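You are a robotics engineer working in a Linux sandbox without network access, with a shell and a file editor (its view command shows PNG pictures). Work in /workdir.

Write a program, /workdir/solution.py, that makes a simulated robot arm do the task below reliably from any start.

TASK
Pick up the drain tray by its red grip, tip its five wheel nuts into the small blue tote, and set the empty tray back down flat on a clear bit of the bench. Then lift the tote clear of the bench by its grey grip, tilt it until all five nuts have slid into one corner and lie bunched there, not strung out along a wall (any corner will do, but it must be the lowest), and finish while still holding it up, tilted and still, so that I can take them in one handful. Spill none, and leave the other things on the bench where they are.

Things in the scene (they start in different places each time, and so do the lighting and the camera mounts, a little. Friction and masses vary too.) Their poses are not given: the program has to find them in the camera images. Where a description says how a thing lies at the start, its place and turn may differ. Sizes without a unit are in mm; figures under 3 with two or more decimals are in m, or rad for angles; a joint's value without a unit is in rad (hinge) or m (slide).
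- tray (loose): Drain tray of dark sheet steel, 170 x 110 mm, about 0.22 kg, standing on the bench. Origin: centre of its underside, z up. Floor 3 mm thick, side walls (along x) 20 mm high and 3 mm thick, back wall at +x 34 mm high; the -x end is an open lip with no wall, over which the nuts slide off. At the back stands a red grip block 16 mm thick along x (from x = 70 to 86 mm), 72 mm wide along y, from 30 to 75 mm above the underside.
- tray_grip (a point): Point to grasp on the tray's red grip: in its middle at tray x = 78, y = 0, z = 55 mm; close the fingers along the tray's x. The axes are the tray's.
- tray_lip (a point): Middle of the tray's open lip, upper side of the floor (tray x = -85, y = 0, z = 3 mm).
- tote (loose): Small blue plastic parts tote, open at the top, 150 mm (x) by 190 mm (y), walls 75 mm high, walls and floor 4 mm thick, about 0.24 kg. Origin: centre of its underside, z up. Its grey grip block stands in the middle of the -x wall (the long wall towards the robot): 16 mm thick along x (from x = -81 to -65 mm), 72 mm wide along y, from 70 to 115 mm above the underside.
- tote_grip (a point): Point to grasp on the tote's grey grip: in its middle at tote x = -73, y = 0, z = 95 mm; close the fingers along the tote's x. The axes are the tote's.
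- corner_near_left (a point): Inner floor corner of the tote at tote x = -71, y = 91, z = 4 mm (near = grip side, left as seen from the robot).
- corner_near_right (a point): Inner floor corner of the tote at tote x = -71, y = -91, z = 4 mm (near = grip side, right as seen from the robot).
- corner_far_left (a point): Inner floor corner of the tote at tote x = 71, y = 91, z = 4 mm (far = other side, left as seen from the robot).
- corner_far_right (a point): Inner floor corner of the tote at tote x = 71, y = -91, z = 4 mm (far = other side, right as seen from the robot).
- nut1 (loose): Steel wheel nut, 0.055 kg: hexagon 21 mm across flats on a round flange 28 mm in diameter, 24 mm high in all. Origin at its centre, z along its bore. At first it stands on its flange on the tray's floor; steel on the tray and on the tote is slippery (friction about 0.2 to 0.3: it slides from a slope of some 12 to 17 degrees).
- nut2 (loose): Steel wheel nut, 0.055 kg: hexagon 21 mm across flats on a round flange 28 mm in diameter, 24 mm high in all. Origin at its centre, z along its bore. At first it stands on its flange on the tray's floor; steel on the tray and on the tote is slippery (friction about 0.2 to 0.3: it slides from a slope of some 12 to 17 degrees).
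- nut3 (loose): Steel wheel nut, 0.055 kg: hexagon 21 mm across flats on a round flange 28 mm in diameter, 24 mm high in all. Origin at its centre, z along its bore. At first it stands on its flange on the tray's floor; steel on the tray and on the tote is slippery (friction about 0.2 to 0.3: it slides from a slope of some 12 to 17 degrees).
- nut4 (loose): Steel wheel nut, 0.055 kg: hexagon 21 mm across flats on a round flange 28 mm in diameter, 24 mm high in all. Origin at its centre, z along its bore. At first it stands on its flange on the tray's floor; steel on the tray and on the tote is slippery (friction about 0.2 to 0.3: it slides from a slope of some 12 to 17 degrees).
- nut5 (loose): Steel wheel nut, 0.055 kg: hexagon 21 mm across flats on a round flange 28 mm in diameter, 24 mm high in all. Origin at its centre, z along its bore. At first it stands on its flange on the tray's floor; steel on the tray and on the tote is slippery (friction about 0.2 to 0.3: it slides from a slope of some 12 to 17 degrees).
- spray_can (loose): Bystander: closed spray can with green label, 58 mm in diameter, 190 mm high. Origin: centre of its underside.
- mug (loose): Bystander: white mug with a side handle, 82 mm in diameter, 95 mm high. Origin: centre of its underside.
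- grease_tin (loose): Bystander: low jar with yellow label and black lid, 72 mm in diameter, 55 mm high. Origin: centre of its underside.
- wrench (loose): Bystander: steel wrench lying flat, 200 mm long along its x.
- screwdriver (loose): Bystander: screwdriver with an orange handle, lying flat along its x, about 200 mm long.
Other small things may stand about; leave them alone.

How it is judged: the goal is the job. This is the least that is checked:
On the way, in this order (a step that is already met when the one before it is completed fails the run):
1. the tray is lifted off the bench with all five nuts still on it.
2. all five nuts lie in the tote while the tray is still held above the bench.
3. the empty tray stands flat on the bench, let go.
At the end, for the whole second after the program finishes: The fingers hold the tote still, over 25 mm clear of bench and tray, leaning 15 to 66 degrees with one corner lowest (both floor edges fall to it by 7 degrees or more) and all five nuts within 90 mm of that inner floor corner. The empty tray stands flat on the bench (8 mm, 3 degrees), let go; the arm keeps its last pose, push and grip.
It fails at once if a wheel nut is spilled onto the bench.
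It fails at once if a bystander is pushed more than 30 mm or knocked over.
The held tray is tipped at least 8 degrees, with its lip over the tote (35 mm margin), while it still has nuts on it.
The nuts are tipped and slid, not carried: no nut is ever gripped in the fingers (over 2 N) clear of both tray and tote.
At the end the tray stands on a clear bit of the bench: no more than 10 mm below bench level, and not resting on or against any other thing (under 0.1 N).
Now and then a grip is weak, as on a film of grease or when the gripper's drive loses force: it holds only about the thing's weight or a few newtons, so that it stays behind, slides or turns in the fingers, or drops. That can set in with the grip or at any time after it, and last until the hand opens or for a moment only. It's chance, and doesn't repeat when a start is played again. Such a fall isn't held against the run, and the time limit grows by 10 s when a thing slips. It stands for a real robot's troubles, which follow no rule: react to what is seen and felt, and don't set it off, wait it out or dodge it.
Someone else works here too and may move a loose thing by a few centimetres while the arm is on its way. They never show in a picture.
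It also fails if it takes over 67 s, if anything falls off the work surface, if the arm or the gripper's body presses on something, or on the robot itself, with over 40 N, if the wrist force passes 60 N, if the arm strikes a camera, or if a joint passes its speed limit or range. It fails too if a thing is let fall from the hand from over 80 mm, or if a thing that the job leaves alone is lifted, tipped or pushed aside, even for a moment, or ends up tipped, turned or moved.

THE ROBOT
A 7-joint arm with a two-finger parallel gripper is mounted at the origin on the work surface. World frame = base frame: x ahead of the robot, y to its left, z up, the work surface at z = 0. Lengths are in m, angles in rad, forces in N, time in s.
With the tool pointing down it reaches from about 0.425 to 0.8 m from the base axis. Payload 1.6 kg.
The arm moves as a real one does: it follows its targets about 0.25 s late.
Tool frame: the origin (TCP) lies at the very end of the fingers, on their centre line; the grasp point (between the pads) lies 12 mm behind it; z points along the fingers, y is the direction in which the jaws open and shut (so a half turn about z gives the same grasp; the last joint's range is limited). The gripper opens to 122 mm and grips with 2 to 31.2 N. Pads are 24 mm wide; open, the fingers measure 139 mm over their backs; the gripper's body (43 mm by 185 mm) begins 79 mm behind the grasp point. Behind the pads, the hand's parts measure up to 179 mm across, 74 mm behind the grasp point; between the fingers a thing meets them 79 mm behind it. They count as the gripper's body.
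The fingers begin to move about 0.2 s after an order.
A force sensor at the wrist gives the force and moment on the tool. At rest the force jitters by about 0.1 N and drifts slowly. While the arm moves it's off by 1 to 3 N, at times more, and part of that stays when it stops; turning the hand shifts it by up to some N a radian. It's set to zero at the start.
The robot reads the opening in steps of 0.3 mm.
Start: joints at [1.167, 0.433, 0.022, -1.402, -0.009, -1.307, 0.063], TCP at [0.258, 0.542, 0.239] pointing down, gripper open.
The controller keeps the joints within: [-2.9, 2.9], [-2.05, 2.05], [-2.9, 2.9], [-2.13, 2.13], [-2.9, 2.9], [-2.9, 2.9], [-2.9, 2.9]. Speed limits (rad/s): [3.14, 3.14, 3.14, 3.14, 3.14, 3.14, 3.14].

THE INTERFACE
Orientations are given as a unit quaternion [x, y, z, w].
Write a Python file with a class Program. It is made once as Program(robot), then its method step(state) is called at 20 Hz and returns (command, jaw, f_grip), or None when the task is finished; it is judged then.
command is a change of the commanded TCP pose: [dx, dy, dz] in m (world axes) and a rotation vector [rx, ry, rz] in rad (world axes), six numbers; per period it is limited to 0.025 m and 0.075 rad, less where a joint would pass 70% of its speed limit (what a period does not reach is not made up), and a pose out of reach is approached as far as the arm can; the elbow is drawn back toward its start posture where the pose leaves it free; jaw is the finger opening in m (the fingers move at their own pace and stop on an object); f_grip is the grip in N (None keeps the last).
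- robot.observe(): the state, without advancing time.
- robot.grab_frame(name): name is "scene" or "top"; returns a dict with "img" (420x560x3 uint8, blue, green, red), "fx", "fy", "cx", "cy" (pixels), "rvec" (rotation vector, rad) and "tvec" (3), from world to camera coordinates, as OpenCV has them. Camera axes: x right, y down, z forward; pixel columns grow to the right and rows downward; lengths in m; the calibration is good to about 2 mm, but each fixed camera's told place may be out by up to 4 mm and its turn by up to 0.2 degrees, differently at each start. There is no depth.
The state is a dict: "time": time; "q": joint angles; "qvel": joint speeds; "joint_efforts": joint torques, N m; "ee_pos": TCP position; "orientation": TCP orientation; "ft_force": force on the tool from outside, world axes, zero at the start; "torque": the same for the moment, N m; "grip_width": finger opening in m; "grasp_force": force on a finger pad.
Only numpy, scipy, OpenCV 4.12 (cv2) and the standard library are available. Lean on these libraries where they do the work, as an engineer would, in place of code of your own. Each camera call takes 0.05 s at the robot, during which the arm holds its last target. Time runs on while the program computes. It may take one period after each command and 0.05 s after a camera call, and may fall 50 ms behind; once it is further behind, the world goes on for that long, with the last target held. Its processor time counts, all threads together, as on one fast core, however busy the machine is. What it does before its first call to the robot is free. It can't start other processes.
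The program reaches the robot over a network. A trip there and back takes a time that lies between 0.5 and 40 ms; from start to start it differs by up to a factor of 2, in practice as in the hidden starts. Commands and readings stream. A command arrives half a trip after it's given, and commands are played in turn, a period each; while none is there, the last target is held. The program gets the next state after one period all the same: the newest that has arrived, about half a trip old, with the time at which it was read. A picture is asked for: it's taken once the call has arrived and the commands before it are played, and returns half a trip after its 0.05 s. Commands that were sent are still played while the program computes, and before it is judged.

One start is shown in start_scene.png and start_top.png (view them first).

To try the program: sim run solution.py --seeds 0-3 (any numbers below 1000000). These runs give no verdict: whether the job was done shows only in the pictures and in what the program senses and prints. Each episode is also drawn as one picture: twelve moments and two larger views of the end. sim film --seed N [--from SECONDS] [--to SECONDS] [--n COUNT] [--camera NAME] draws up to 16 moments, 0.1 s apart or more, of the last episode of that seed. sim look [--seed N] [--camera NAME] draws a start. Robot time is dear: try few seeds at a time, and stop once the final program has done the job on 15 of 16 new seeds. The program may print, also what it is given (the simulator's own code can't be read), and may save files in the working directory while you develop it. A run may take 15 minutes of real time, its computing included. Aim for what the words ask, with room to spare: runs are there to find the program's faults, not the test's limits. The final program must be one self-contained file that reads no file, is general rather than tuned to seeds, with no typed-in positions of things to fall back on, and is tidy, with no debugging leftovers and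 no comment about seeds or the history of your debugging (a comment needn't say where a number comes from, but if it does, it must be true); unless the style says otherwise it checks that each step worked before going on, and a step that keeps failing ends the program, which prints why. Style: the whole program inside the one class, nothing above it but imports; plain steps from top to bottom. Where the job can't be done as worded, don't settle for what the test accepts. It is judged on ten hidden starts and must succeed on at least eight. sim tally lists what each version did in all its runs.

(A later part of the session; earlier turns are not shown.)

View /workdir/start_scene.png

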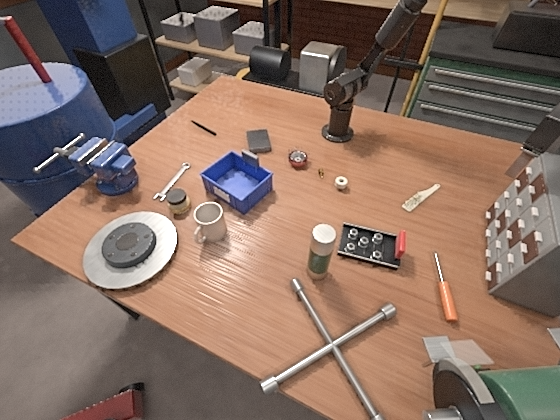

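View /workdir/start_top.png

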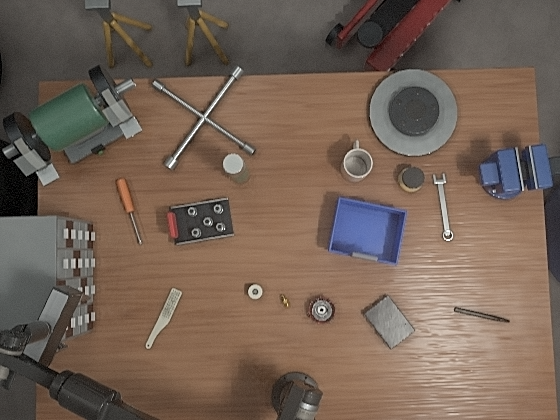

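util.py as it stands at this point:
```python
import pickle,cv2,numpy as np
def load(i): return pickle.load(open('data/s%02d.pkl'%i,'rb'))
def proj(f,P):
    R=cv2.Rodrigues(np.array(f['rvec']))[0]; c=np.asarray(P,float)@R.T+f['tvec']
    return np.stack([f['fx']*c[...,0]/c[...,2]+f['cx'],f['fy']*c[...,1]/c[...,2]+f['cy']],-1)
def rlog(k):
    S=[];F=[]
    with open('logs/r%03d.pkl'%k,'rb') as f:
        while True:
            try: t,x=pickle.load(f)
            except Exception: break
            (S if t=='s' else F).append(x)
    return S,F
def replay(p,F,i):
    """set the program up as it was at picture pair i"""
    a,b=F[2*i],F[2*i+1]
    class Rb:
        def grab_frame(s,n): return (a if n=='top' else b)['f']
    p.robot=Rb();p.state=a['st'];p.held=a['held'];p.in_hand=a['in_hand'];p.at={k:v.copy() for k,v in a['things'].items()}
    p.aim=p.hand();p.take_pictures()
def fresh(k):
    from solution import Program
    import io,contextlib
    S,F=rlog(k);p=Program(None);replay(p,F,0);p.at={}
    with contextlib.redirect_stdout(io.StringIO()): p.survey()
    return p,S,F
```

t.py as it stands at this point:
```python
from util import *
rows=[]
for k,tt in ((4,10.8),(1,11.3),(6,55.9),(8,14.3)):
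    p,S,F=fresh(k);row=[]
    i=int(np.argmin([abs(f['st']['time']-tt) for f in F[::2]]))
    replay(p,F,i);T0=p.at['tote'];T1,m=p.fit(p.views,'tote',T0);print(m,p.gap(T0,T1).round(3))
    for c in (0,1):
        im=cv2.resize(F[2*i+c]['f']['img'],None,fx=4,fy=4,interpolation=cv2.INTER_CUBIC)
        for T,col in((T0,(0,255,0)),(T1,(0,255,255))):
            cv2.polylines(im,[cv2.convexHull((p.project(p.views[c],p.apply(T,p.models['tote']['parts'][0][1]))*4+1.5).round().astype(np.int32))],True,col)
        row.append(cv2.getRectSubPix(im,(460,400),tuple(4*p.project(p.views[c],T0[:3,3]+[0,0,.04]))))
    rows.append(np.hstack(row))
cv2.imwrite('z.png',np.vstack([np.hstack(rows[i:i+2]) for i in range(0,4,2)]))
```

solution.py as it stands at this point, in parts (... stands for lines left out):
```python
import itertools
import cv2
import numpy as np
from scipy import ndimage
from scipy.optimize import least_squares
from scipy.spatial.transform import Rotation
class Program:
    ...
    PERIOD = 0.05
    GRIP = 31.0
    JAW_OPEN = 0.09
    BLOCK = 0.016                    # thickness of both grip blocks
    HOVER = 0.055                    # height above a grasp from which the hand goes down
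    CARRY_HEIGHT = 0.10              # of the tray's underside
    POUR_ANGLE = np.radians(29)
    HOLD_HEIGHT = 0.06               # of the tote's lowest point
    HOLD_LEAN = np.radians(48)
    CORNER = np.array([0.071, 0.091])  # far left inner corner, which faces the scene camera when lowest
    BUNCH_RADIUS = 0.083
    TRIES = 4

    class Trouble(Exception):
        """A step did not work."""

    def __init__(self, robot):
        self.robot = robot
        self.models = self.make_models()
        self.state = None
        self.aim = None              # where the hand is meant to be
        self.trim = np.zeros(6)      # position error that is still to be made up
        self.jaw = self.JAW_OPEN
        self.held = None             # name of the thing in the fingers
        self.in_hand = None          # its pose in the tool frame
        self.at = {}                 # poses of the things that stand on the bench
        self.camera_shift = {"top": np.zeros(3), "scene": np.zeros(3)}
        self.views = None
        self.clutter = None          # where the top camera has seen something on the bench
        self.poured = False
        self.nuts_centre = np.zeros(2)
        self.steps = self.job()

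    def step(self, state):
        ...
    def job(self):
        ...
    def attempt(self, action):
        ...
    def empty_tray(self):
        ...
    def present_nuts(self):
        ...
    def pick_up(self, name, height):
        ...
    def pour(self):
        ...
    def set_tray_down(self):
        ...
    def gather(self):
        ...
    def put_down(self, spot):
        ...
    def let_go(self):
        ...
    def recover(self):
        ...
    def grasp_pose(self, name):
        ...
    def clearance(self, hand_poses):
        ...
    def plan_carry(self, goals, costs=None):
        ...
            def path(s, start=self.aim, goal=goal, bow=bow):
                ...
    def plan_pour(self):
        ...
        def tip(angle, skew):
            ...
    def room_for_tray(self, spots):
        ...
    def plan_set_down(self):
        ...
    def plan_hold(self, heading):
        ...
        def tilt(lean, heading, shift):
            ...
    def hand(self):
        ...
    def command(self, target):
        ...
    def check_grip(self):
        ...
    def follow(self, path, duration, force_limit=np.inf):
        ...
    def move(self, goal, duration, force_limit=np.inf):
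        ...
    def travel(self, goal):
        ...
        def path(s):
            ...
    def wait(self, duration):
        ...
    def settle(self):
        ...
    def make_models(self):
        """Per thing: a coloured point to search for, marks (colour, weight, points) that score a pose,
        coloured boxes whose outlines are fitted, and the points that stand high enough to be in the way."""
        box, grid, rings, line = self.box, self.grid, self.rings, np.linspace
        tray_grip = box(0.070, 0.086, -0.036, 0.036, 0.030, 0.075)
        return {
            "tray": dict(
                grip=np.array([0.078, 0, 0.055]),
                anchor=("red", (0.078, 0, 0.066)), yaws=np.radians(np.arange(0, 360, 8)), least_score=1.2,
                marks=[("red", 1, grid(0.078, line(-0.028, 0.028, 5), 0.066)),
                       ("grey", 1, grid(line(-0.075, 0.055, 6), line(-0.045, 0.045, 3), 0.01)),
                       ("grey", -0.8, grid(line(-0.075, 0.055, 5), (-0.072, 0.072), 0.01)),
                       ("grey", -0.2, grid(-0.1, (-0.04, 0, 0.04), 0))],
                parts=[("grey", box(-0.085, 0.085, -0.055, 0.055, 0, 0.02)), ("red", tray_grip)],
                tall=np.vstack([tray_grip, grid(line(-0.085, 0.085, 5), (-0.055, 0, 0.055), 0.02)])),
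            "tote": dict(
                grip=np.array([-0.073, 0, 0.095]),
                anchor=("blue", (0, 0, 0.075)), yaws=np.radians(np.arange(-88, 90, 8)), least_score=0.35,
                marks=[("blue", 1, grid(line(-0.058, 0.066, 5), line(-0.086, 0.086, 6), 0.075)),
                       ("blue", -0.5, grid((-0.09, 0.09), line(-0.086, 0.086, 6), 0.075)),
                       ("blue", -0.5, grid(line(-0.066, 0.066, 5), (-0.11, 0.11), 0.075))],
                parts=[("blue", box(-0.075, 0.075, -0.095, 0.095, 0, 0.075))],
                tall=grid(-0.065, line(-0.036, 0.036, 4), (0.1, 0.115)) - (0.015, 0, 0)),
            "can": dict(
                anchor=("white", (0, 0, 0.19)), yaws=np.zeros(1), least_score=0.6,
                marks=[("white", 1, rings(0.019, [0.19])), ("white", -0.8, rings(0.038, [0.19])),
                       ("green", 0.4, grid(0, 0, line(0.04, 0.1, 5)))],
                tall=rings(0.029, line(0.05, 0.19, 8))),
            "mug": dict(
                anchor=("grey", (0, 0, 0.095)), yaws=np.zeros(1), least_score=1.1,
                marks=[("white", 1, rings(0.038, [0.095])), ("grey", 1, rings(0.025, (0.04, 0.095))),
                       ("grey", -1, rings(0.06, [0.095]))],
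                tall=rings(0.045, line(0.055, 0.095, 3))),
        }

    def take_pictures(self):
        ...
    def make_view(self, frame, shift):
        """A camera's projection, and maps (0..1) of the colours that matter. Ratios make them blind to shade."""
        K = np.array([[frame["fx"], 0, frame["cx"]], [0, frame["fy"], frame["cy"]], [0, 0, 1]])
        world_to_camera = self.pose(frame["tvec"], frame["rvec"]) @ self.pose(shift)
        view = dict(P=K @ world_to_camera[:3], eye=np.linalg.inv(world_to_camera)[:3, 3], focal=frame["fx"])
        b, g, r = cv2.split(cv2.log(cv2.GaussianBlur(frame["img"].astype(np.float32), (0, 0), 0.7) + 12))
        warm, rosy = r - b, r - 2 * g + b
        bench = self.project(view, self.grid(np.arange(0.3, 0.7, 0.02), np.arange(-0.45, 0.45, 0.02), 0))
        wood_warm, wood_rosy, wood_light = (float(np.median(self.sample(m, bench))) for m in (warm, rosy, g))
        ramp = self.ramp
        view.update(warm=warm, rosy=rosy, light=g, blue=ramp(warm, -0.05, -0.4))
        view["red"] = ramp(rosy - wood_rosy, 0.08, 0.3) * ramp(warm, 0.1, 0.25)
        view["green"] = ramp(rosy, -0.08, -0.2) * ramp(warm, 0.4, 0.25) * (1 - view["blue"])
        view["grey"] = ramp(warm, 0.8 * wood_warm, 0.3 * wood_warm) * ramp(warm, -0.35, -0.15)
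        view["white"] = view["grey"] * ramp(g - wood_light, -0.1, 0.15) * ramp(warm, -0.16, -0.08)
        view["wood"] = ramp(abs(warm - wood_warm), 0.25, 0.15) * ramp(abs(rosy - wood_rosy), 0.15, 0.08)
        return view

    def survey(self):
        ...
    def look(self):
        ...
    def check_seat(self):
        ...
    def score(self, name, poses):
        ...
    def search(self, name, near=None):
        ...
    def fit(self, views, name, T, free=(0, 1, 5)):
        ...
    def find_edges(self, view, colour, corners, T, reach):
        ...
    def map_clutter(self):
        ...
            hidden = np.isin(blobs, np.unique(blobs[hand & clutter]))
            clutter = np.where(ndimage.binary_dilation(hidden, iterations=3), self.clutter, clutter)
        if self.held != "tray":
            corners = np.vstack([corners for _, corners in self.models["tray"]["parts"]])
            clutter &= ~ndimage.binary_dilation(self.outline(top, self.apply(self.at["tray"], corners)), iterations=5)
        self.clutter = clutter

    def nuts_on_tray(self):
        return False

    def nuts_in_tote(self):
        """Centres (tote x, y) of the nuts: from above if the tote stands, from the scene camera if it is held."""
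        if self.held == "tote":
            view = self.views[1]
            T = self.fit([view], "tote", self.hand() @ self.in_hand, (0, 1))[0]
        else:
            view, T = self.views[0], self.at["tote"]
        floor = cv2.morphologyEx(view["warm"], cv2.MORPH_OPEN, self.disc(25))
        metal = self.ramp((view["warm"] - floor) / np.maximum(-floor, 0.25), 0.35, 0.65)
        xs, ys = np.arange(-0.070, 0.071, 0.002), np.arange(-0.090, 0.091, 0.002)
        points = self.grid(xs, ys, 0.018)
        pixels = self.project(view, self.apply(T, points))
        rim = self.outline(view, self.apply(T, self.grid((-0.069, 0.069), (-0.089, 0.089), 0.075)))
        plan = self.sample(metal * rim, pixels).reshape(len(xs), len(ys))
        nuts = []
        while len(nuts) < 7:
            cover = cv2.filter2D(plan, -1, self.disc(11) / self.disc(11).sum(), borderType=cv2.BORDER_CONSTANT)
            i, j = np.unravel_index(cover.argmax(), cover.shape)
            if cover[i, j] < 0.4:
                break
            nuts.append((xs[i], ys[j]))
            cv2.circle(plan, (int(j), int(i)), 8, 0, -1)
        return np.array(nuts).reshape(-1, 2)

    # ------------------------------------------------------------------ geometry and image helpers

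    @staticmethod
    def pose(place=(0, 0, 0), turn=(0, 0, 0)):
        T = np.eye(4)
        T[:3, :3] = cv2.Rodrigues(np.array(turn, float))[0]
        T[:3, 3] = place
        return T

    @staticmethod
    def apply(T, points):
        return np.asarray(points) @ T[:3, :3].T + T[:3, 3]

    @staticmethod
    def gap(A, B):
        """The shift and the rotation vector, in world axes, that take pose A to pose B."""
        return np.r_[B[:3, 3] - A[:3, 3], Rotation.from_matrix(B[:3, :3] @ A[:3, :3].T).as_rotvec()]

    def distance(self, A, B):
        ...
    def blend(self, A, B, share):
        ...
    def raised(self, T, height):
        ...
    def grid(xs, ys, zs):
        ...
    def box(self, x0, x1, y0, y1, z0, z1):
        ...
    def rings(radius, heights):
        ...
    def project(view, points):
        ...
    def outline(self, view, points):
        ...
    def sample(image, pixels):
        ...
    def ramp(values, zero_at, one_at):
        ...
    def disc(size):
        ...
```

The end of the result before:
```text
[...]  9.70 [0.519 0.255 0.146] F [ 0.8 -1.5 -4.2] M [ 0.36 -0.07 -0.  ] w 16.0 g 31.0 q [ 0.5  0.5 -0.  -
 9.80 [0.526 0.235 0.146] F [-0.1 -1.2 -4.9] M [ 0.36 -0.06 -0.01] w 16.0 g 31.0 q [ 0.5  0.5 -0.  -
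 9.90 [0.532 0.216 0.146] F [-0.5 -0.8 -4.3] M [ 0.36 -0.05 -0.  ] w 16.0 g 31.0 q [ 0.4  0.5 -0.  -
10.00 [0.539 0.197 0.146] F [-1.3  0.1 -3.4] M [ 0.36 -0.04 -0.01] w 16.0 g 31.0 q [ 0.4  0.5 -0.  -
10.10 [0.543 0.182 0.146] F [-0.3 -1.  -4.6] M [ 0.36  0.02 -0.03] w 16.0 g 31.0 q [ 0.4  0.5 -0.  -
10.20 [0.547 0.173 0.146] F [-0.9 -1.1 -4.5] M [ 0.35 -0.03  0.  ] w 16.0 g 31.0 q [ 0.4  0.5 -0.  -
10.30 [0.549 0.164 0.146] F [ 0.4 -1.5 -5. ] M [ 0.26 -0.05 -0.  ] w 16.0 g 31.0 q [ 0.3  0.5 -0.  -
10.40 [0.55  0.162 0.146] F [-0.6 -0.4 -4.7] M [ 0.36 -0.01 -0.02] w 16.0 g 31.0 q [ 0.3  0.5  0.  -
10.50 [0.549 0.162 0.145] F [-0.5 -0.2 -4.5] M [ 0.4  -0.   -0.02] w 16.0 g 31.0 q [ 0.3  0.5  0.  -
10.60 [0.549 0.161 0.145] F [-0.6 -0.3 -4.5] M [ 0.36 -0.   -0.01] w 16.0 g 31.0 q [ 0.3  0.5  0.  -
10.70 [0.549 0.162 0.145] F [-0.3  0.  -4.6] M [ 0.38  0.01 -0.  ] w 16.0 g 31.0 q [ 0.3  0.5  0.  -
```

```bash
cd /workdir; cat > ed.py <<'E'
import re
s=open('solution.py').read()
def sub(a,b,new):
    """replace from the line starting with a up to (not including) the line starting with b"""
    global s
    i=s.index(a); j=s.index(b,i+1); s=s[:i]+new+s[j:]
def rep(a,b):
    global s
    assert s.count(a)==1,(s.count(a),a); s=s.replace(a,b)
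def save(): open('solution.py','w').write(s)
E
cat > e1.py <<'E'
import ed
from ed import sub,rep,save
sub("    def nuts_on_tray","    # ------------------------------------------------------------------ geometry",'''    def nuts_on_tray(self):
        """Whether either camera sees a bright nut on the dark floor of the held tray."""
        T = self.hand() @ self.in_hand
        for view in self.views:
            bright = self.ramp(cv2.morphologyEx(view["light"], cv2.MORPH_TOPHAT, self.disc(15)), 0.4, 0.7)
            if len(self.find_nuts(view, bright, T, (-0.080, 0.050), (-0.042, 0.042), 0.024)):
                return True
        return False

    def nuts_in_tote(self):
        """Where the nuts lie in the tote, seen from above if it stands, and from the front if it is held."""
        if self.held == "tote":
            view = self.views[1]
            T = self.fit([view], "tote", self.hand() @ self.in_hand, (0, 1))[0]
        else:
            view, T = self.views[0], self.at["tote"]
        # A nut is less blue than the floor around it and, unlike glare, has sharp edges.
        floor = cv2.morphologyEx(view["warm"], cv2.MORPH_OPEN, self.disc(25))
        pale = self.ramp((view["warm"] - floor) / np.maximum(-floor, 0.25), 0.3, 0.6)
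        detail = abs(view["light"] - cv2.GaussianBlur(view["light"], (0, 0), 2))
        sharp = self.ramp(cv2.GaussianBlur(detail, (0, 0), 2), 0.02, 0.04)
        opening = self.outline(view, self.apply(T, self.grid((-0.069, 0.069), (-0.089, 0.089), 0.075)))
        return self.find_nuts(view, pale * sharp * opening, T, (-0.070, 0.070), (-0.090, 0.090), 0.018)

    def find_nuts(self, view, metal, T, x_range, y_range, z):
        """Centres (x, y in the frame T) of nut-sized patches of the metal map that the hand does not cover."""
        for part in self.hand_parts:
            metal = metal * ~ndimage.binary_dilation(self.outline(view, self.apply(self.hand(), part)), iterations=2)
        xs, ys = (np.arange(low, high + 0.001, 0.002) for low, high in (x_range, y_range))
        plan = self.sample(metal, self.project(view, self.apply(T, self.grid(xs, ys, z)))).reshape(len(xs), -1)
        nuts = []
        while len(nuts) < 7:
            cover = cv2.filter2D(plan, -1, self.disc(11) / self.disc(11).sum(), borderType=cv2.BORDER_CONSTANT)
            i, j = np.unravel_index(cover.argmax(), cover.shape)
            if cover[i, j] < 0.45:
                break
            nuts.append((xs[i], ys[j]))
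            cv2.circle(plan, (int(j), int(i)), 8, 0, -1)
        return np.array(nuts).reshape(-1, 2)

''')
rep("        self.state = None\n","""        self.hand_parts = [self.box(-0.022, 0.022, -0.093, 0.093, -0.150, -0.086),   # body
                           self.box(-0.014, 0.014, -0.022, 0.022, -0.086, 0),        # fingers, closed on a grip
                           self.box(-0.035, 0.035, -0.035, 0.035, -0.300, -0.150)]   # wrist
        self.state = None
""")
save()
E
python3 e1.py
cat > tn.py <<'E'
from util import *
import sys
tiles=[]
for k in map(int,sys.argv[2:]):
    p,S,F=fresh(k);out=[]
    I=[i for i in range(len(F)//2) if F[2*i]['held']=='tote' and F[2*i]['st']['ee_pos'][2]>.19][:int(sys.argv[1])]
    for i in range(len(F)//2):
        if F[2*i]['held']=='tray':
            replay(p,F,i);p.at['tote']=p.fit(p.views,'tote',p.at['tote'])[0];out.append((round(p.state['time']),p.nuts_on_tray(),len(p.nuts_in_tote())))
    print(k,out)
    for i in I:
        replay(p,F,i);T=p.fit([p.views[1]],"tote",p.hand()@p.in_hand,(0,1))[0];N=p.nuts_in_tote()
        im=cv2.resize(F[2*i+1]['f']['img'],None,fx=3,fy=3,interpolation=cv2.INTER_CUBIC);v=p.views[1]
        P=lambda x:(p.project(v,x)*3+1).round().astype(np.int32)
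        for n in N: cv2.circle(im,tuple(P(p.apply(T,np.r_[n,.018]))),3,(0,0,255),-1)
        for b in p.hand_parts: cv2.polylines(im,[cv2.convexHull(P(p.apply(p.hand(),b)))],True,(0,255,0))
        a=np.linspace(0,np.pi/2,12);cv2.polylines(im,[P(p.apply(T,np.c_[.071-.089*np.cos(a),.091-.089*np.sin(a),0*a+.016]))],False,(0,255,255))
        t=cv2.getRectSubPix(im,(310,310),tuple(P(p.apply(T,(0,0,.03))).astype(float)))
        cv2.putText(t,'%d %.0fs n%d %.0f'%(k,p.state['time'],len(N),1e3*np.linalg.norm(p.CORNER-N,axis=1).max() if len(N) else 0),(3,15),0,.55,(0,0,0),2);tiles.append(t)
while len(tiles)%6: tiles.append(0*tiles[0])
cv2.imwrite('z.png',np.vstack([np.hstack(tiles[i:i+6]) for i in range(0,len(tiles),6)]))
E
python3 tn.py 3 1 2 3 4 5 6 7 8
```

View /workdir/z.png

```text
1 [(8, True, 0), (11, True, 2), (13, True, 2), (16, True, 4), (20, False, 5)]
2 [(9, True, 0), (11, True, 1), (12, True, 2), (16, False, 3), (19, False, 5)]
3 [(9, True, 0), (12, True, 2), (15, False, 7), (19, True, 5)]
4 [(8, True, 0), (11, True, 2), (12, True, 2), (15, True, 6), (19, False, 5)]
5 [(8, True, 0), (11, True, 2), (14, True, 5), (18, False, 5)]
6 [(8, True, 0), (10, True, 2), (14, False, 4), (17, False, 5)]
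7 [(9, True, 0), (12, True, 2), (15, True, 6), (19, False, 5)]
8 [(9, True, 0), (11, True, 2), (14, True, 3), (18, False, 5)]
```

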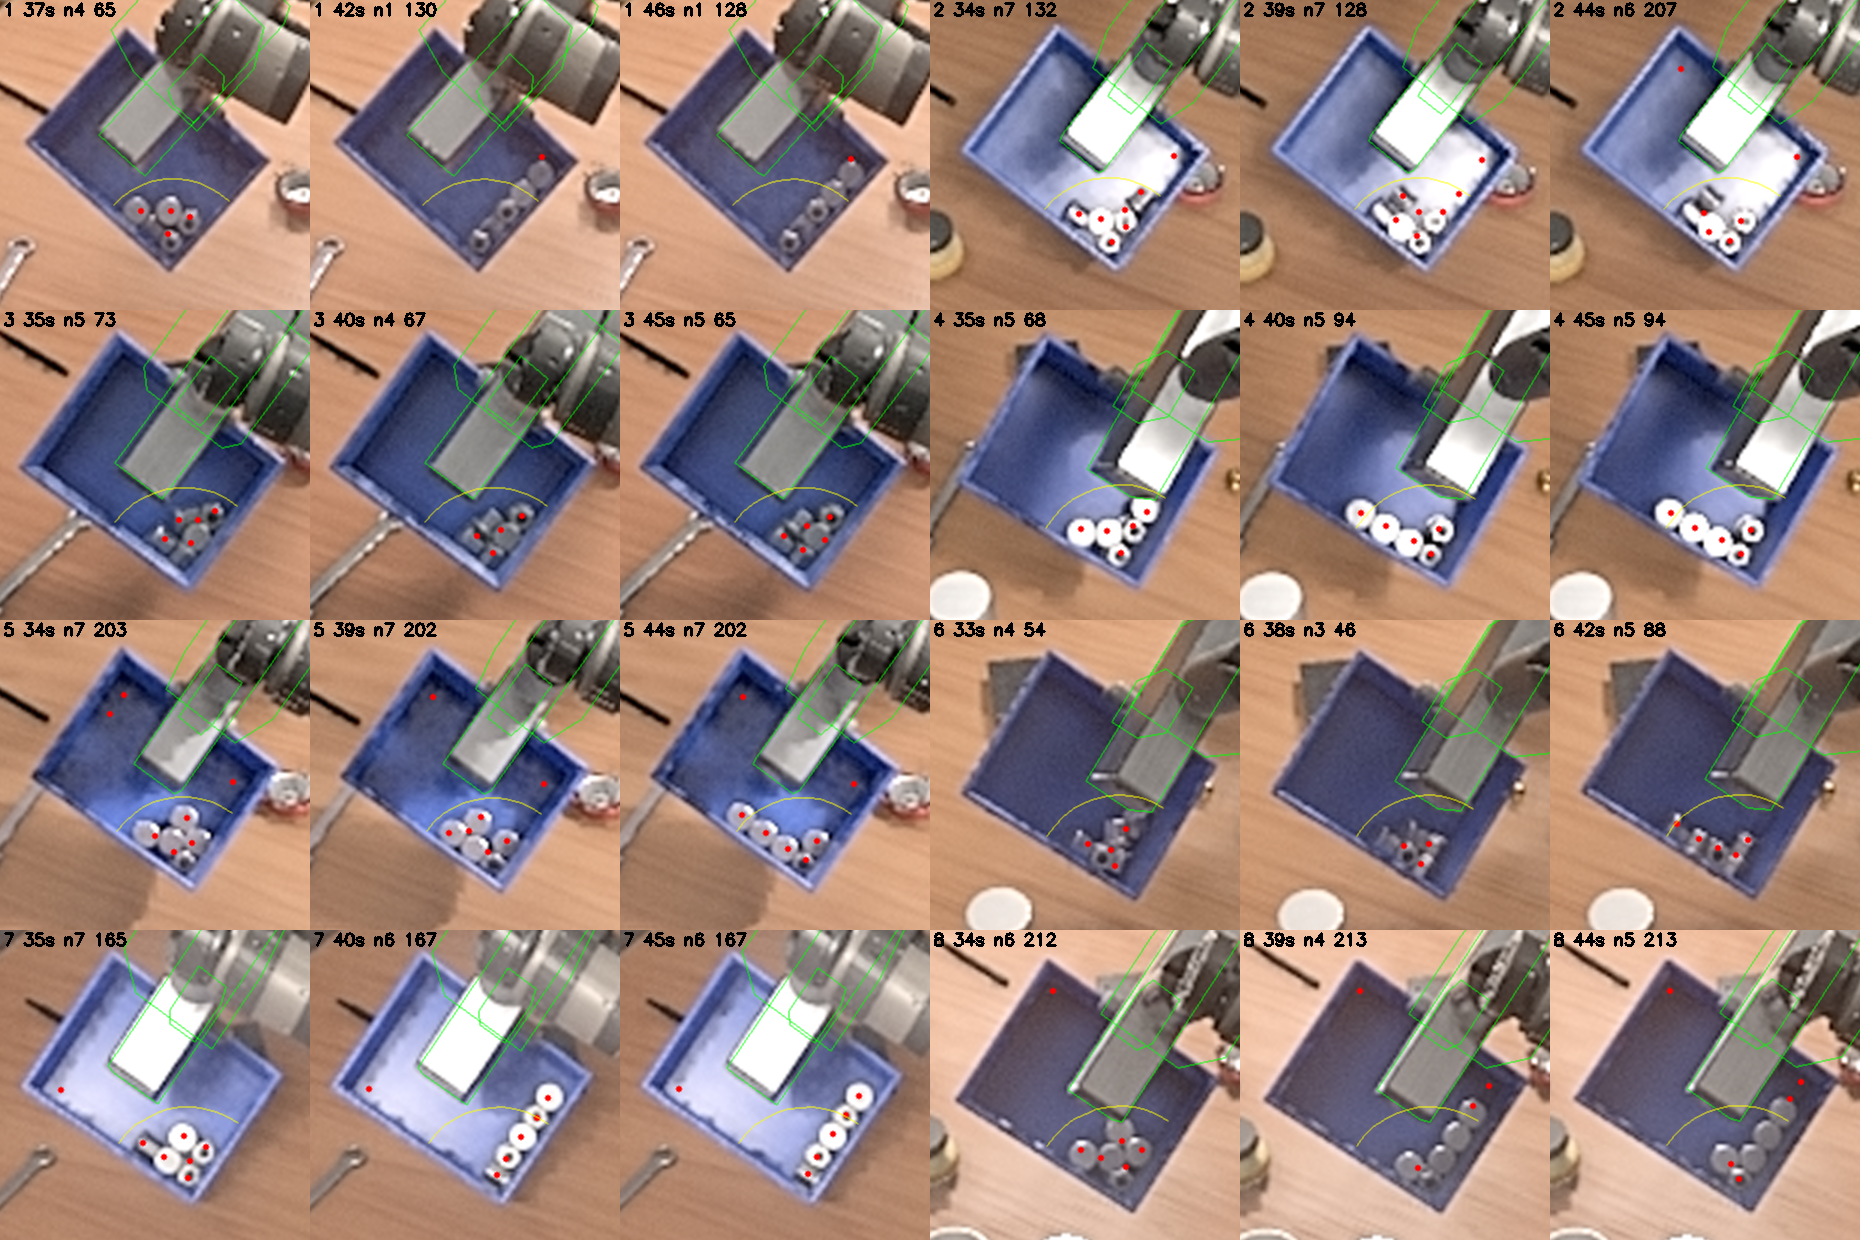

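```bash
cd /workdir; cat > e2.py <<'E'
from ed import sub,rep,save
sub("    def nuts_on_tray","    # ------------------------------------------------------------------ geometry",'''    def nuts_on_tray(self):
        """Whether either camera sees a bright nut on the dark floor of the held tray."""
        T = self.hand() @ self.in_hand
        for view in self.views:
            bright = self.ramp(cv2.morphologyEx(view["light"], cv2.MORPH_TOPHAT, self.disc(15)), 0.4, 0.7)
            plan, _ = self.floor_plan(view, bright * ~self.hand_mask(view), T, (0.080, 0.040), 0.024)
            if self.nut_sized_mean(plan).max() > 0.5:
                return True
        return False

    def nuts_in_tote(self):
        """Centres (x, y) of the nuts in the standing tote: sharp patches, less blue than the floor, seen from above."""
        top, tote = self.views[0], self.at["tote"]
        floor = cv2.morphologyEx(top["warm"], cv2.MORPH_OPEN, self.disc(25))
        pale = self.ramp((top["warm"] - floor) / np.maximum(-floor, 0.25), 0.3, 0.6)
        detail = abs(top["light"] - cv2.GaussianBlur(top["light"], (0, 0), 2))
        sharp = self.ramp(cv2.GaussianBlur(detail, (0, 0), 2), 0.02, 0.04)
        opening = self.outline(top, self.apply(tote, self.grid((-0.069, 0.069), (-0.089, 0.089), 0.075)))
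        plan, places = self.floor_plan(top, pale * sharp * opening * ~self.hand_mask(top), tote, (0.070, 0.090), 0.018)
        nuts = []
        while len(nuts) < 5:
            cover = self.nut_sized_mean(plan)
            best = np.unravel_index(cover.argmax(), cover.shape)
            if cover[best] < 0.45:
                break
            nuts.append(places[best])
            plan[np.linalg.norm(places - places[best], axis=2) < 0.017] = 0
        return np.array(nuts).reshape(-1, 2)

    def outermost_nut(self):
        """How far (along x, along y) the outermost nut lies from the low corner of the held tote, or None.
        Such a nut is less blue than the floor on all its uphill sides, which is not so for glare."""
        view = self.views[1]
        tote = self.fit([view], "tote", self.hand() @ self.in_hand, (0, 1))[0]
        warm, places = self.floor_plan(view, view["warm"], tote, (0.070, 0.090), 0.02)
        seen = self.floor_plan(view, 1.0 * ~self.hand_mask(view), tote, (0.070, 0.090), 0.02)[0] > 0.5
        share = self.nut_sized_mean(1.0 * seen)
        patch = self.nut_sized_mean(warm * seen) / np.maximum(share, 0.01)
        floor = np.where(seen, cv2.GaussianBlur(warm, (0, 0), 1.5), np.nan)
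        uphill = np.fmax.reduce([ndimage.shift(floor, step, order=0, cval=np.nan) for step in ((12, 0), (9, 9), (0, 12))])
        offsets = self.CORNER - places
        contrast = np.nan_to_num(patch - uphill) * (share > 0.6) * (patch > -0.35) * (offsets.sum(2) < 0.15)
        peaks = (contrast == ndimage.maximum_filter(contrast, 11)) & (contrast > 0.11)
        self.dbg = (offsets[peaks], contrast[peaks], tote)
        return max(offsets[peaks], key=np.linalg.norm, default=None)

    def floor_plan(self, view, image, T, half_size, z):
        """The image resampled, in 2 mm cells, on a plane of the frame T, and each cell's (x, y)."""
        xs, ys = (np.arange(-half, half + 0.001, 0.002) for half in half_size)
        points = self.grid(xs, ys, z).reshape(len(xs), len(ys), 3)
        return self.sample(image, self.project(view, self.apply(T, points))), points[..., :2]

    def nut_sized_mean(self, plan):
        return cv2.filter2D(plan, -1, self.disc(11) / self.disc(11).sum(), borderType=cv2.BORDER_CONSTANT)

    def hand_mask(self, view):
        parts = [self.outline(view, self.apply(self.hand(), part)) for part in self.hand_parts]
        return ndimage.binary_dilation(np.any(parts, axis=0), iterations=2)

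''')
rep('''parts=[("grey", box(-0.085, 0.085, -0.055, 0.055, 0, 0.02)), ("red", tray_grip)]''','''parts=[("grey", box(-0.085, 0.085, -0.055, 0.055, 0, 0.02))]''')
save()
E
python3 e2.py
cat > tn.py <<'E'
from util import *
import sys
tiles=[]
for k in map(int,sys.argv[2:]):
    p,S,F=fresh(k);out=[]
    I=[i for i in range(len(F)//2) if F[2*i]['held']=='tote' and F[2*i]['st']['ee_pos'][2]>.19][:int(sys.argv[1])]
    for i in I:
        replay(p,F,i);o=p.outermost_nut();N,C,T=p.dbg
        im=cv2.resize(F[2*i+1]['f']['img'],None,fx=3,fy=3,interpolation=cv2.INTER_CUBIC);v=p.views[1]
        P=lambda x:(p.project(v,x)*3+1).round().astype(np.int32)
        for n,c in zip(N,C):
            u=tuple(P(p.apply(T,np.r_[p.CORNER-n,.02])));cv2.circle(im,u,3,(0,0,255),-1);cv2.putText(im,'%d'%(c*100),u,0,.45,(0,200,0),1)
        a=np.linspace(0,np.pi/2,12);cv2.polylines(im,[P(p.apply(T,np.c_[.071-.089*np.cos(a),.091-.089*np.sin(a),0*a+.016]))],False,(0,255,255))
        t=cv2.getRectSubPix(im,(250,250),tuple(P(p.apply(T,(0.02,0.02,.03))).astype(float)))
        cv2.putText(t,'%d %.0fs %.0f'%(k,p.state['time'],1e3*np.linalg.norm(o) if o is not None else 0),(3,15),0,.55,(0,255,255),2);tiles.append(t)
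while len(tiles)%8: tiles.append(0*tiles[0])
cv2.imwrite('z.png',np.vstack([np.hstack(tiles[i:i+8]) for i in range(0,len(tiles),8)]))
E
python3 tn.py 7 1 2 3 4 5 6 7 8
cat > t.py <<'E'
from util import *
for k in range(1,9):
    p,S,F=fresh(k);out=[];H=None
    for i in range(len(F)//2):
        if F[2*i]['held']=='tray':
            replay(p,F,i);T=p.hand()@p.in_hand
            G,m=p.fit(p.views,'tray',T,(1,2,3));G2,m=p.fit(p.views,'tray',T,(1,2,4))
            out.append('%.0f %s m%.2f %s %s'%(p.state['time'],p.nuts_on_tray(),m,(p.gap(np.eye(4),np.linalg.inv(T)@G)*1e3).round()[1:4],(p.gap(np.eye(4),np.linalg.inv(T)@G2)*1e3).round()[[1,2,4]]))
    print(k,out[0],'|',out[-1])
    print('   ',[ (round(F[2*i]['st']['time']),)+(replay(p,F,i) or (round(p.fit(p.views,'tray',p.at['tray'])[1],2),)) for i in range(1,12) if F[2*i]['held']!='tray'])
E
python3 t.py
```

View /workdir/z.png

```text
1 8 True m0.56 [  -4.   -2. -321.] [ -1. -10. 229.] | 20 False m0.56 [  -4.   -3. -344.] [ -1. -16. 251.]
    [(4, np.float64(0.5)), (5, np.float64(0.5)), (24, np.float64(0.49)), (28, np.float64(0.52)), (30, np.float64(0.51)), (32, np.float64(0.51))]
2 9 True m0.74 [  -3.    2. -108.] [ -1.   2. -53.] | 19 False m0.72 [  -4.    4. -105.] [ -2.   3. -49.]
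    [(5, np.float64(0.78)), (6, np.float64(0.74)), (23, np.float64(0.78)), (26, np.float64(0.78)), (27, np.float64(0.78)), (30, np.float64(0.78))]
3 9 True m0.78 [ -3.  -1. -43.] [ -2.  -1. -17.] | 19 False m0.81 [ -2.  -1. -59.] [-2. -1.  1.]
    [(4, np.float64(0.75)), (6, np.float64(0.77)), (23, np.float64(0.75)), (27, np.float64(0.82)), (28, np.float64(0.82)), (31, np.float64(0.82)), (35, np.float64(0.82))]
4 8 True m0.54 [  -2.    5. -133.] [  0.   3. -99.] | 19 False m0.56 [  -2.    5. -133.] [ -0.   3. -89.]
    [(4, np.float64(0.69)), (6, np.float64(0.68)), (23, np.float64(0.7)), (26, np.float64(0.68)), (28, np.float64(0.7)), (30, np.float64(0.69))]
5 8 True m0.53 [   0.    1. -121.] [  2.   1. -82.] | 18 False m0.46 [  -0.    1. -121.] [  2.   2. -94.]
    [(4, np.float64(0.7)), (6, np.float64(0.7)), (22, np.float64(0.69)), (26, np.float64(0.73)), (28, np.float64(0.73)), (30, np.float64(0.73)), (34, np.float64(0.73))]
6 8 True m0.78 [ -2.   8. -85.] [ -1.   8. -12.] | 17 False m0.80 [ -2.   8. -79.] [ -1.   8. -15.]
    [(4, np.float64(0.71)), (6, np.float64(0.74)), (21, np.float64(0.73)), (24, np.float64(0.71)), (26, np.float64(0.71)), (28, np.float64(0.71)), (33, np.float64(0.56))]
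7 9 True m0.61 [  -2.    2. -114.] [  1.  -0. -77.] | 19 False m0.68 [  -2.    4. -103.] [ -0.   3. -36.]
    [(5, np.float64(0.69)), (6, np.float64(0.67)), (23, np.float64(0.66)), (27, np.float64(0.66)), (28, np.float64(0.66)), (31, np.float64(0.66)), (35, np.float64(0.68))]
8 9 True m0.61 [  -6.   -4. -353.] [-0.  9. -2.] | 18 False m0.61 [  -2.    7. -133.] [ -0.  10. -27.]
    [(4, np.float64(0.54)), (6, np.float64(0.63)), (22, np.float64(0.53)), (26, np.float64(0.7)), (27, np.float64(0.69)), (29, np.float64(0.68)), (34, np.float64(0.63))]
```

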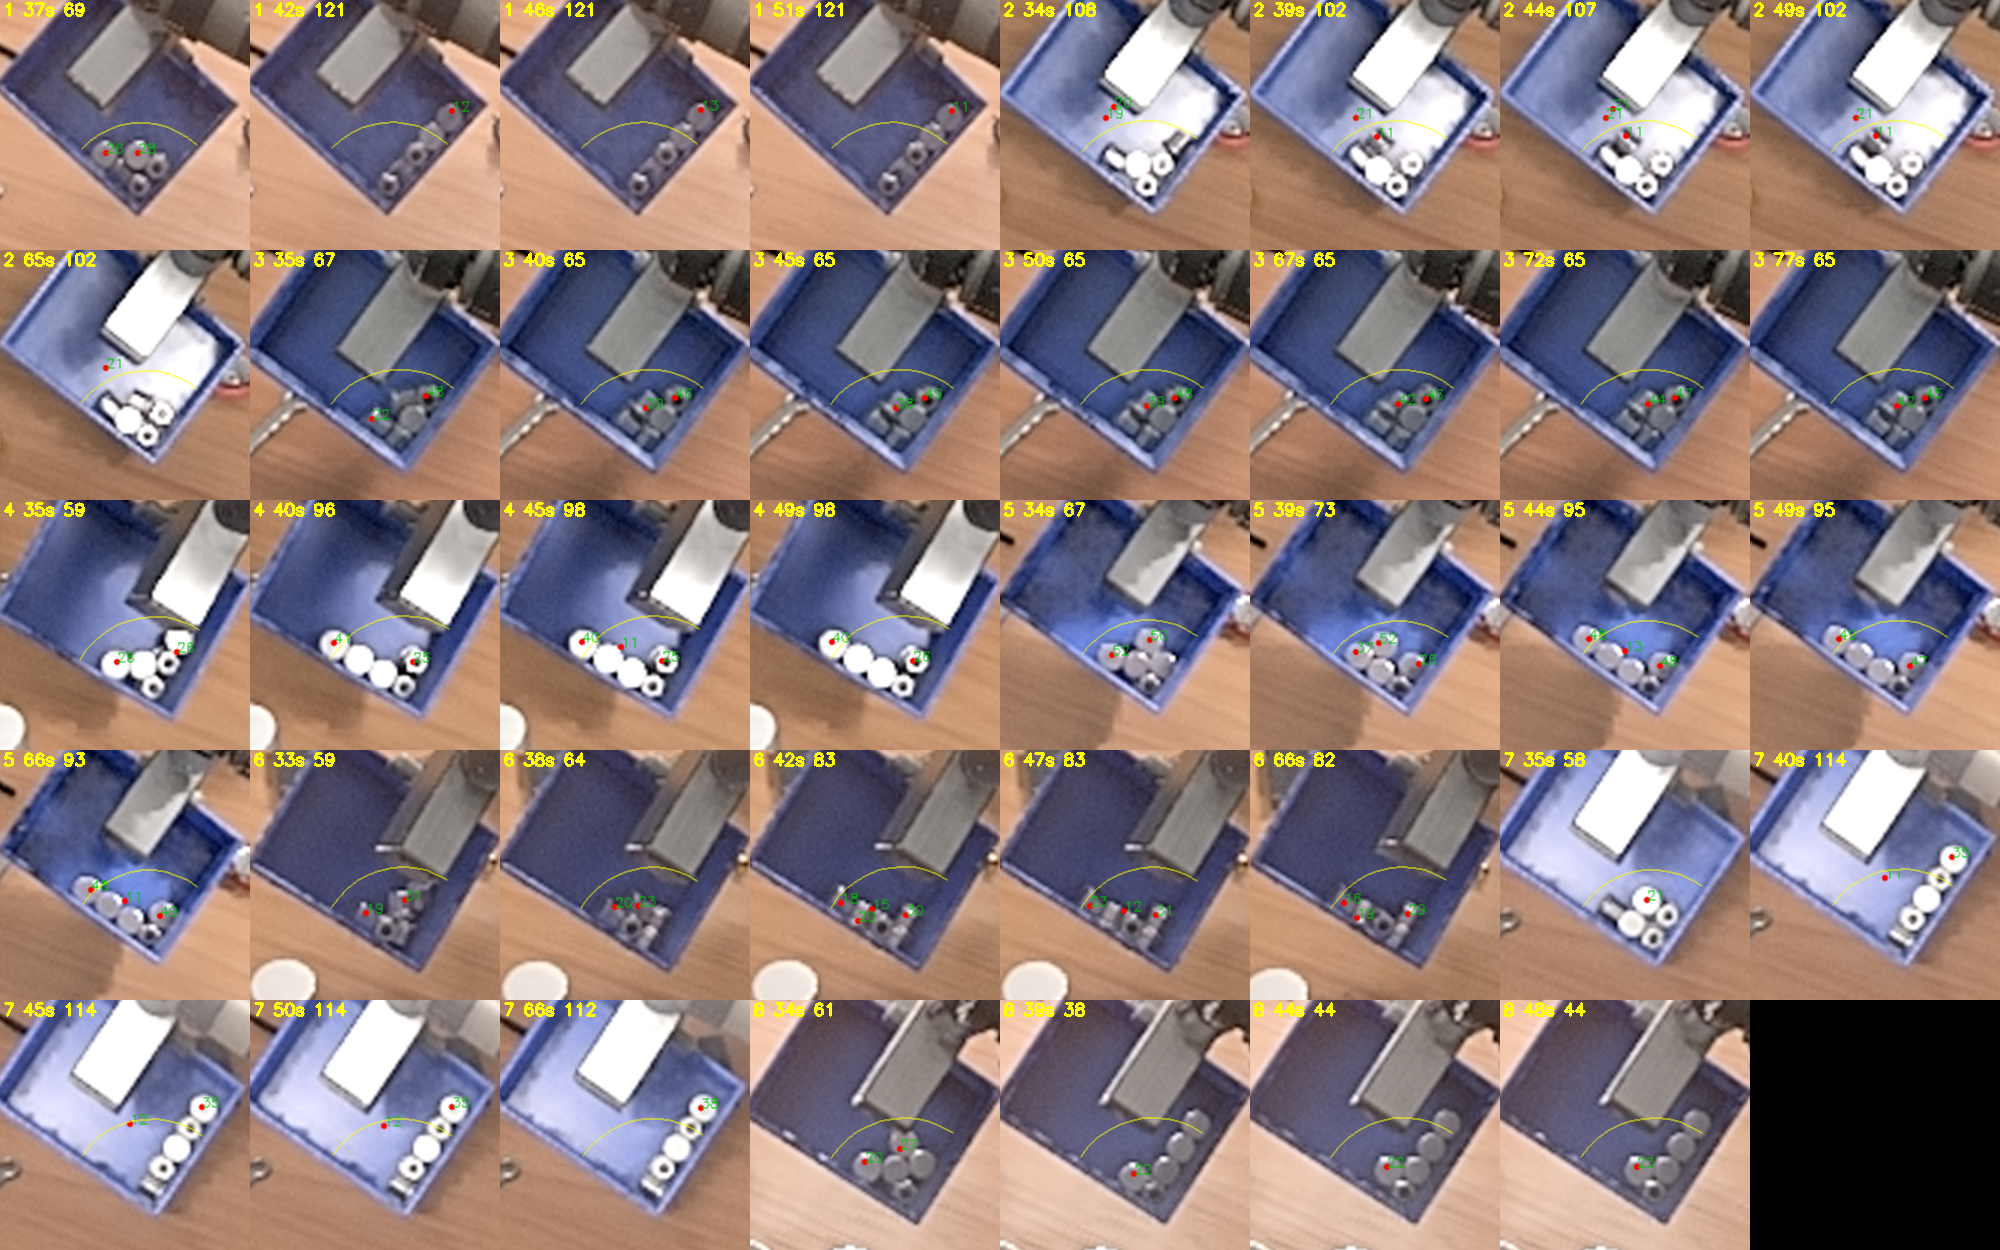

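```bash
cd /workdir; cat > e3.py <<'E'
from ed import sub,rep,save
sub("    def outermost_nut","    def floor_plan",'''    def stray_nut(self):
        """How far (along x, along y) the last nut of a row along a wall lies from the held tote's low corner,
        or None if no nut is seen that far out. Such a nut stands out from the floor on all its uphill sides."""
        view = self.views[1]
        tote = self.fit([view], "tote", self.hand() @ self.in_hand, (0, 1))[0]
        seen, places = self.floor_plan(view, 1.0 * ~self.hand_mask(view), tote, (0.070, 0.090), 0.02)
        share = self.nut_sized_mean(seen)
        patch, contrast = {}, {}
        for channel in ("warm", "light"):
            plan = self.floor_plan(view, view[channel], tote, (0.070, 0.090), 0.02)[0]
            patch[channel] = self.nut_sized_mean(plan * seen) / np.maximum(share, 0.01)
            floor = np.where(seen > 0.5, cv2.GaussianBlur(plan, (0, 0), 1.5), np.nan)
            uphill = [ndimage.shift(floor, step, order=0, cval=np.nan) for step in ((12, 0), (9, 9), (0, 12))]
            contrast[channel] = np.nan_to_num(patch[channel] - np.fmax.reduce(uphill))
        nut = np.maximum(contrast["warm"], 0.7 * contrast["light"]) * (share > 0.6) * (patch["warm"] > -0.3)
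        offsets = self.CORNER - places
        reach = np.linalg.norm(offsets, axis=2)
        strays = ((nut == ndimage.maximum_filter(nut, 11)) & (nut > 0.11)
                  & (offsets.min(2) < 0.028) & (reach > self.BUNCH_RADIUS) & (reach < 0.135))
        pk = (nut == ndimage.maximum_filter(nut, 11)) & (nut > 0.08); self.dbg = (offsets[pk], nut[pk], tote)  # DBG
        return max(offsets[strays], key=np.linalg.norm, default=None)

''')
rep('''        view["white"] =''','''        view["steel"] = np.maximum(view["grey"], ramp(g - wood_light, -0.6, -1.0) * (1 - view["blue"]))
        view["white"] =''')
rep('parts=[("grey", box(-0.085','parts=[("steel", box(-0.085')
rep("BUNCH_RADIUS = 0.083","BUNCH_RADIUS = 0.081")
save()
E
python3 e3.py; sed -i 's/outermost_nut/stray_nut/' tn.py; python3 tn.py 5 1 2 3 4 5 6 7 8; python3 t.py | sed 's/np.float64//g'
```

View /workdir/z.png

```text
1 8 True m0.75 [ -5.   3. -96.] [-4.  5. -6.] | 20 False m0.75 [ -5.   3. -83.] [-4.  5. 11.]
    [(4, (0.87)), (5, (0.86)), (24, (0.87)), (28, (0.86)), (30, (0.85)), (32, (0.85))]
2 9 True m0.81 [-3. -0.  8.] [-3. -0. 12.] | 19 False m0.81 [-4.  0. 22.] [-4.  0.  5.]
    [(5, (0.79)), (6, (0.77)), (23, (0.79)), (26, (0.8)), (27, (0.8)), (30, (0.8))]
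3 9 True m0.83 [-4. -2. 41.] [ -4.  -1. -28.] | 19 False m0.80 [-3. -2. 52.] [ -4.  -1. -31.]
    [(4, (0.76)), (6, (0.79)), (23, (0.71)), (27, (0.84)), (28, (0.83)), (31, (0.83)), (35, (0.83))]
4 8 True m0.72 [-2.  1. -4.] [ -2.   1. -29.] | 19 False m0.74 [-3.  1. -5.] [ -2.   1. -22.]
    [(4, (0.77)), (6, (0.79)), (23, (0.74)), (26, (0.74)), (28, (0.74)), (30, (0.73))]
5 8 True m0.71 [-1. -2. 20.] [ -1.  -2. -20.] | 18 False m0.66 [-1. -2. 28.] [-1. -2. -6.]
    [(4, (0.76)), (6, (0.76)), (22, (0.76)), (26, (0.73)), (28, (0.73)), (30, (0.72)), (34, (0.75))]
6 8 True m0.85 [-3.  6. 71.] [-4.  6. 10.] | 17 False m0.84 [-3.  6. 69.] [-4.  6.  5.]
    [(4, (0.79)), (6, (0.8)), (21, (0.79)), (24, (0.8)), (26, (0.8)), (28, (0.81)), (33, (0.66))]
7 9 True m0.71 [-1. -3. 54.] [ -2.  -1. -16.] | 19 False m0.75 [-2.  0. 34.] [-3.  1.  8.]
    [(5, (0.73)), (6, (0.68)), (23, (0.8)), (27, (0.8)), (28, (0.8)), (31, (0.79)), (35, (0.8))]
8 9 True m0.80 [ -5.   1. -85.] [-4.  2.  1.] | 18 False m0.82 [ -5.   1. -90.] [-3.  1.  9.]
    [(4, (0.78)), (6, (0.76)), (22, (0.79)), (26, (0.82)), (27, (0.82)), (29, (0.82)), (34, (0.77))]
```

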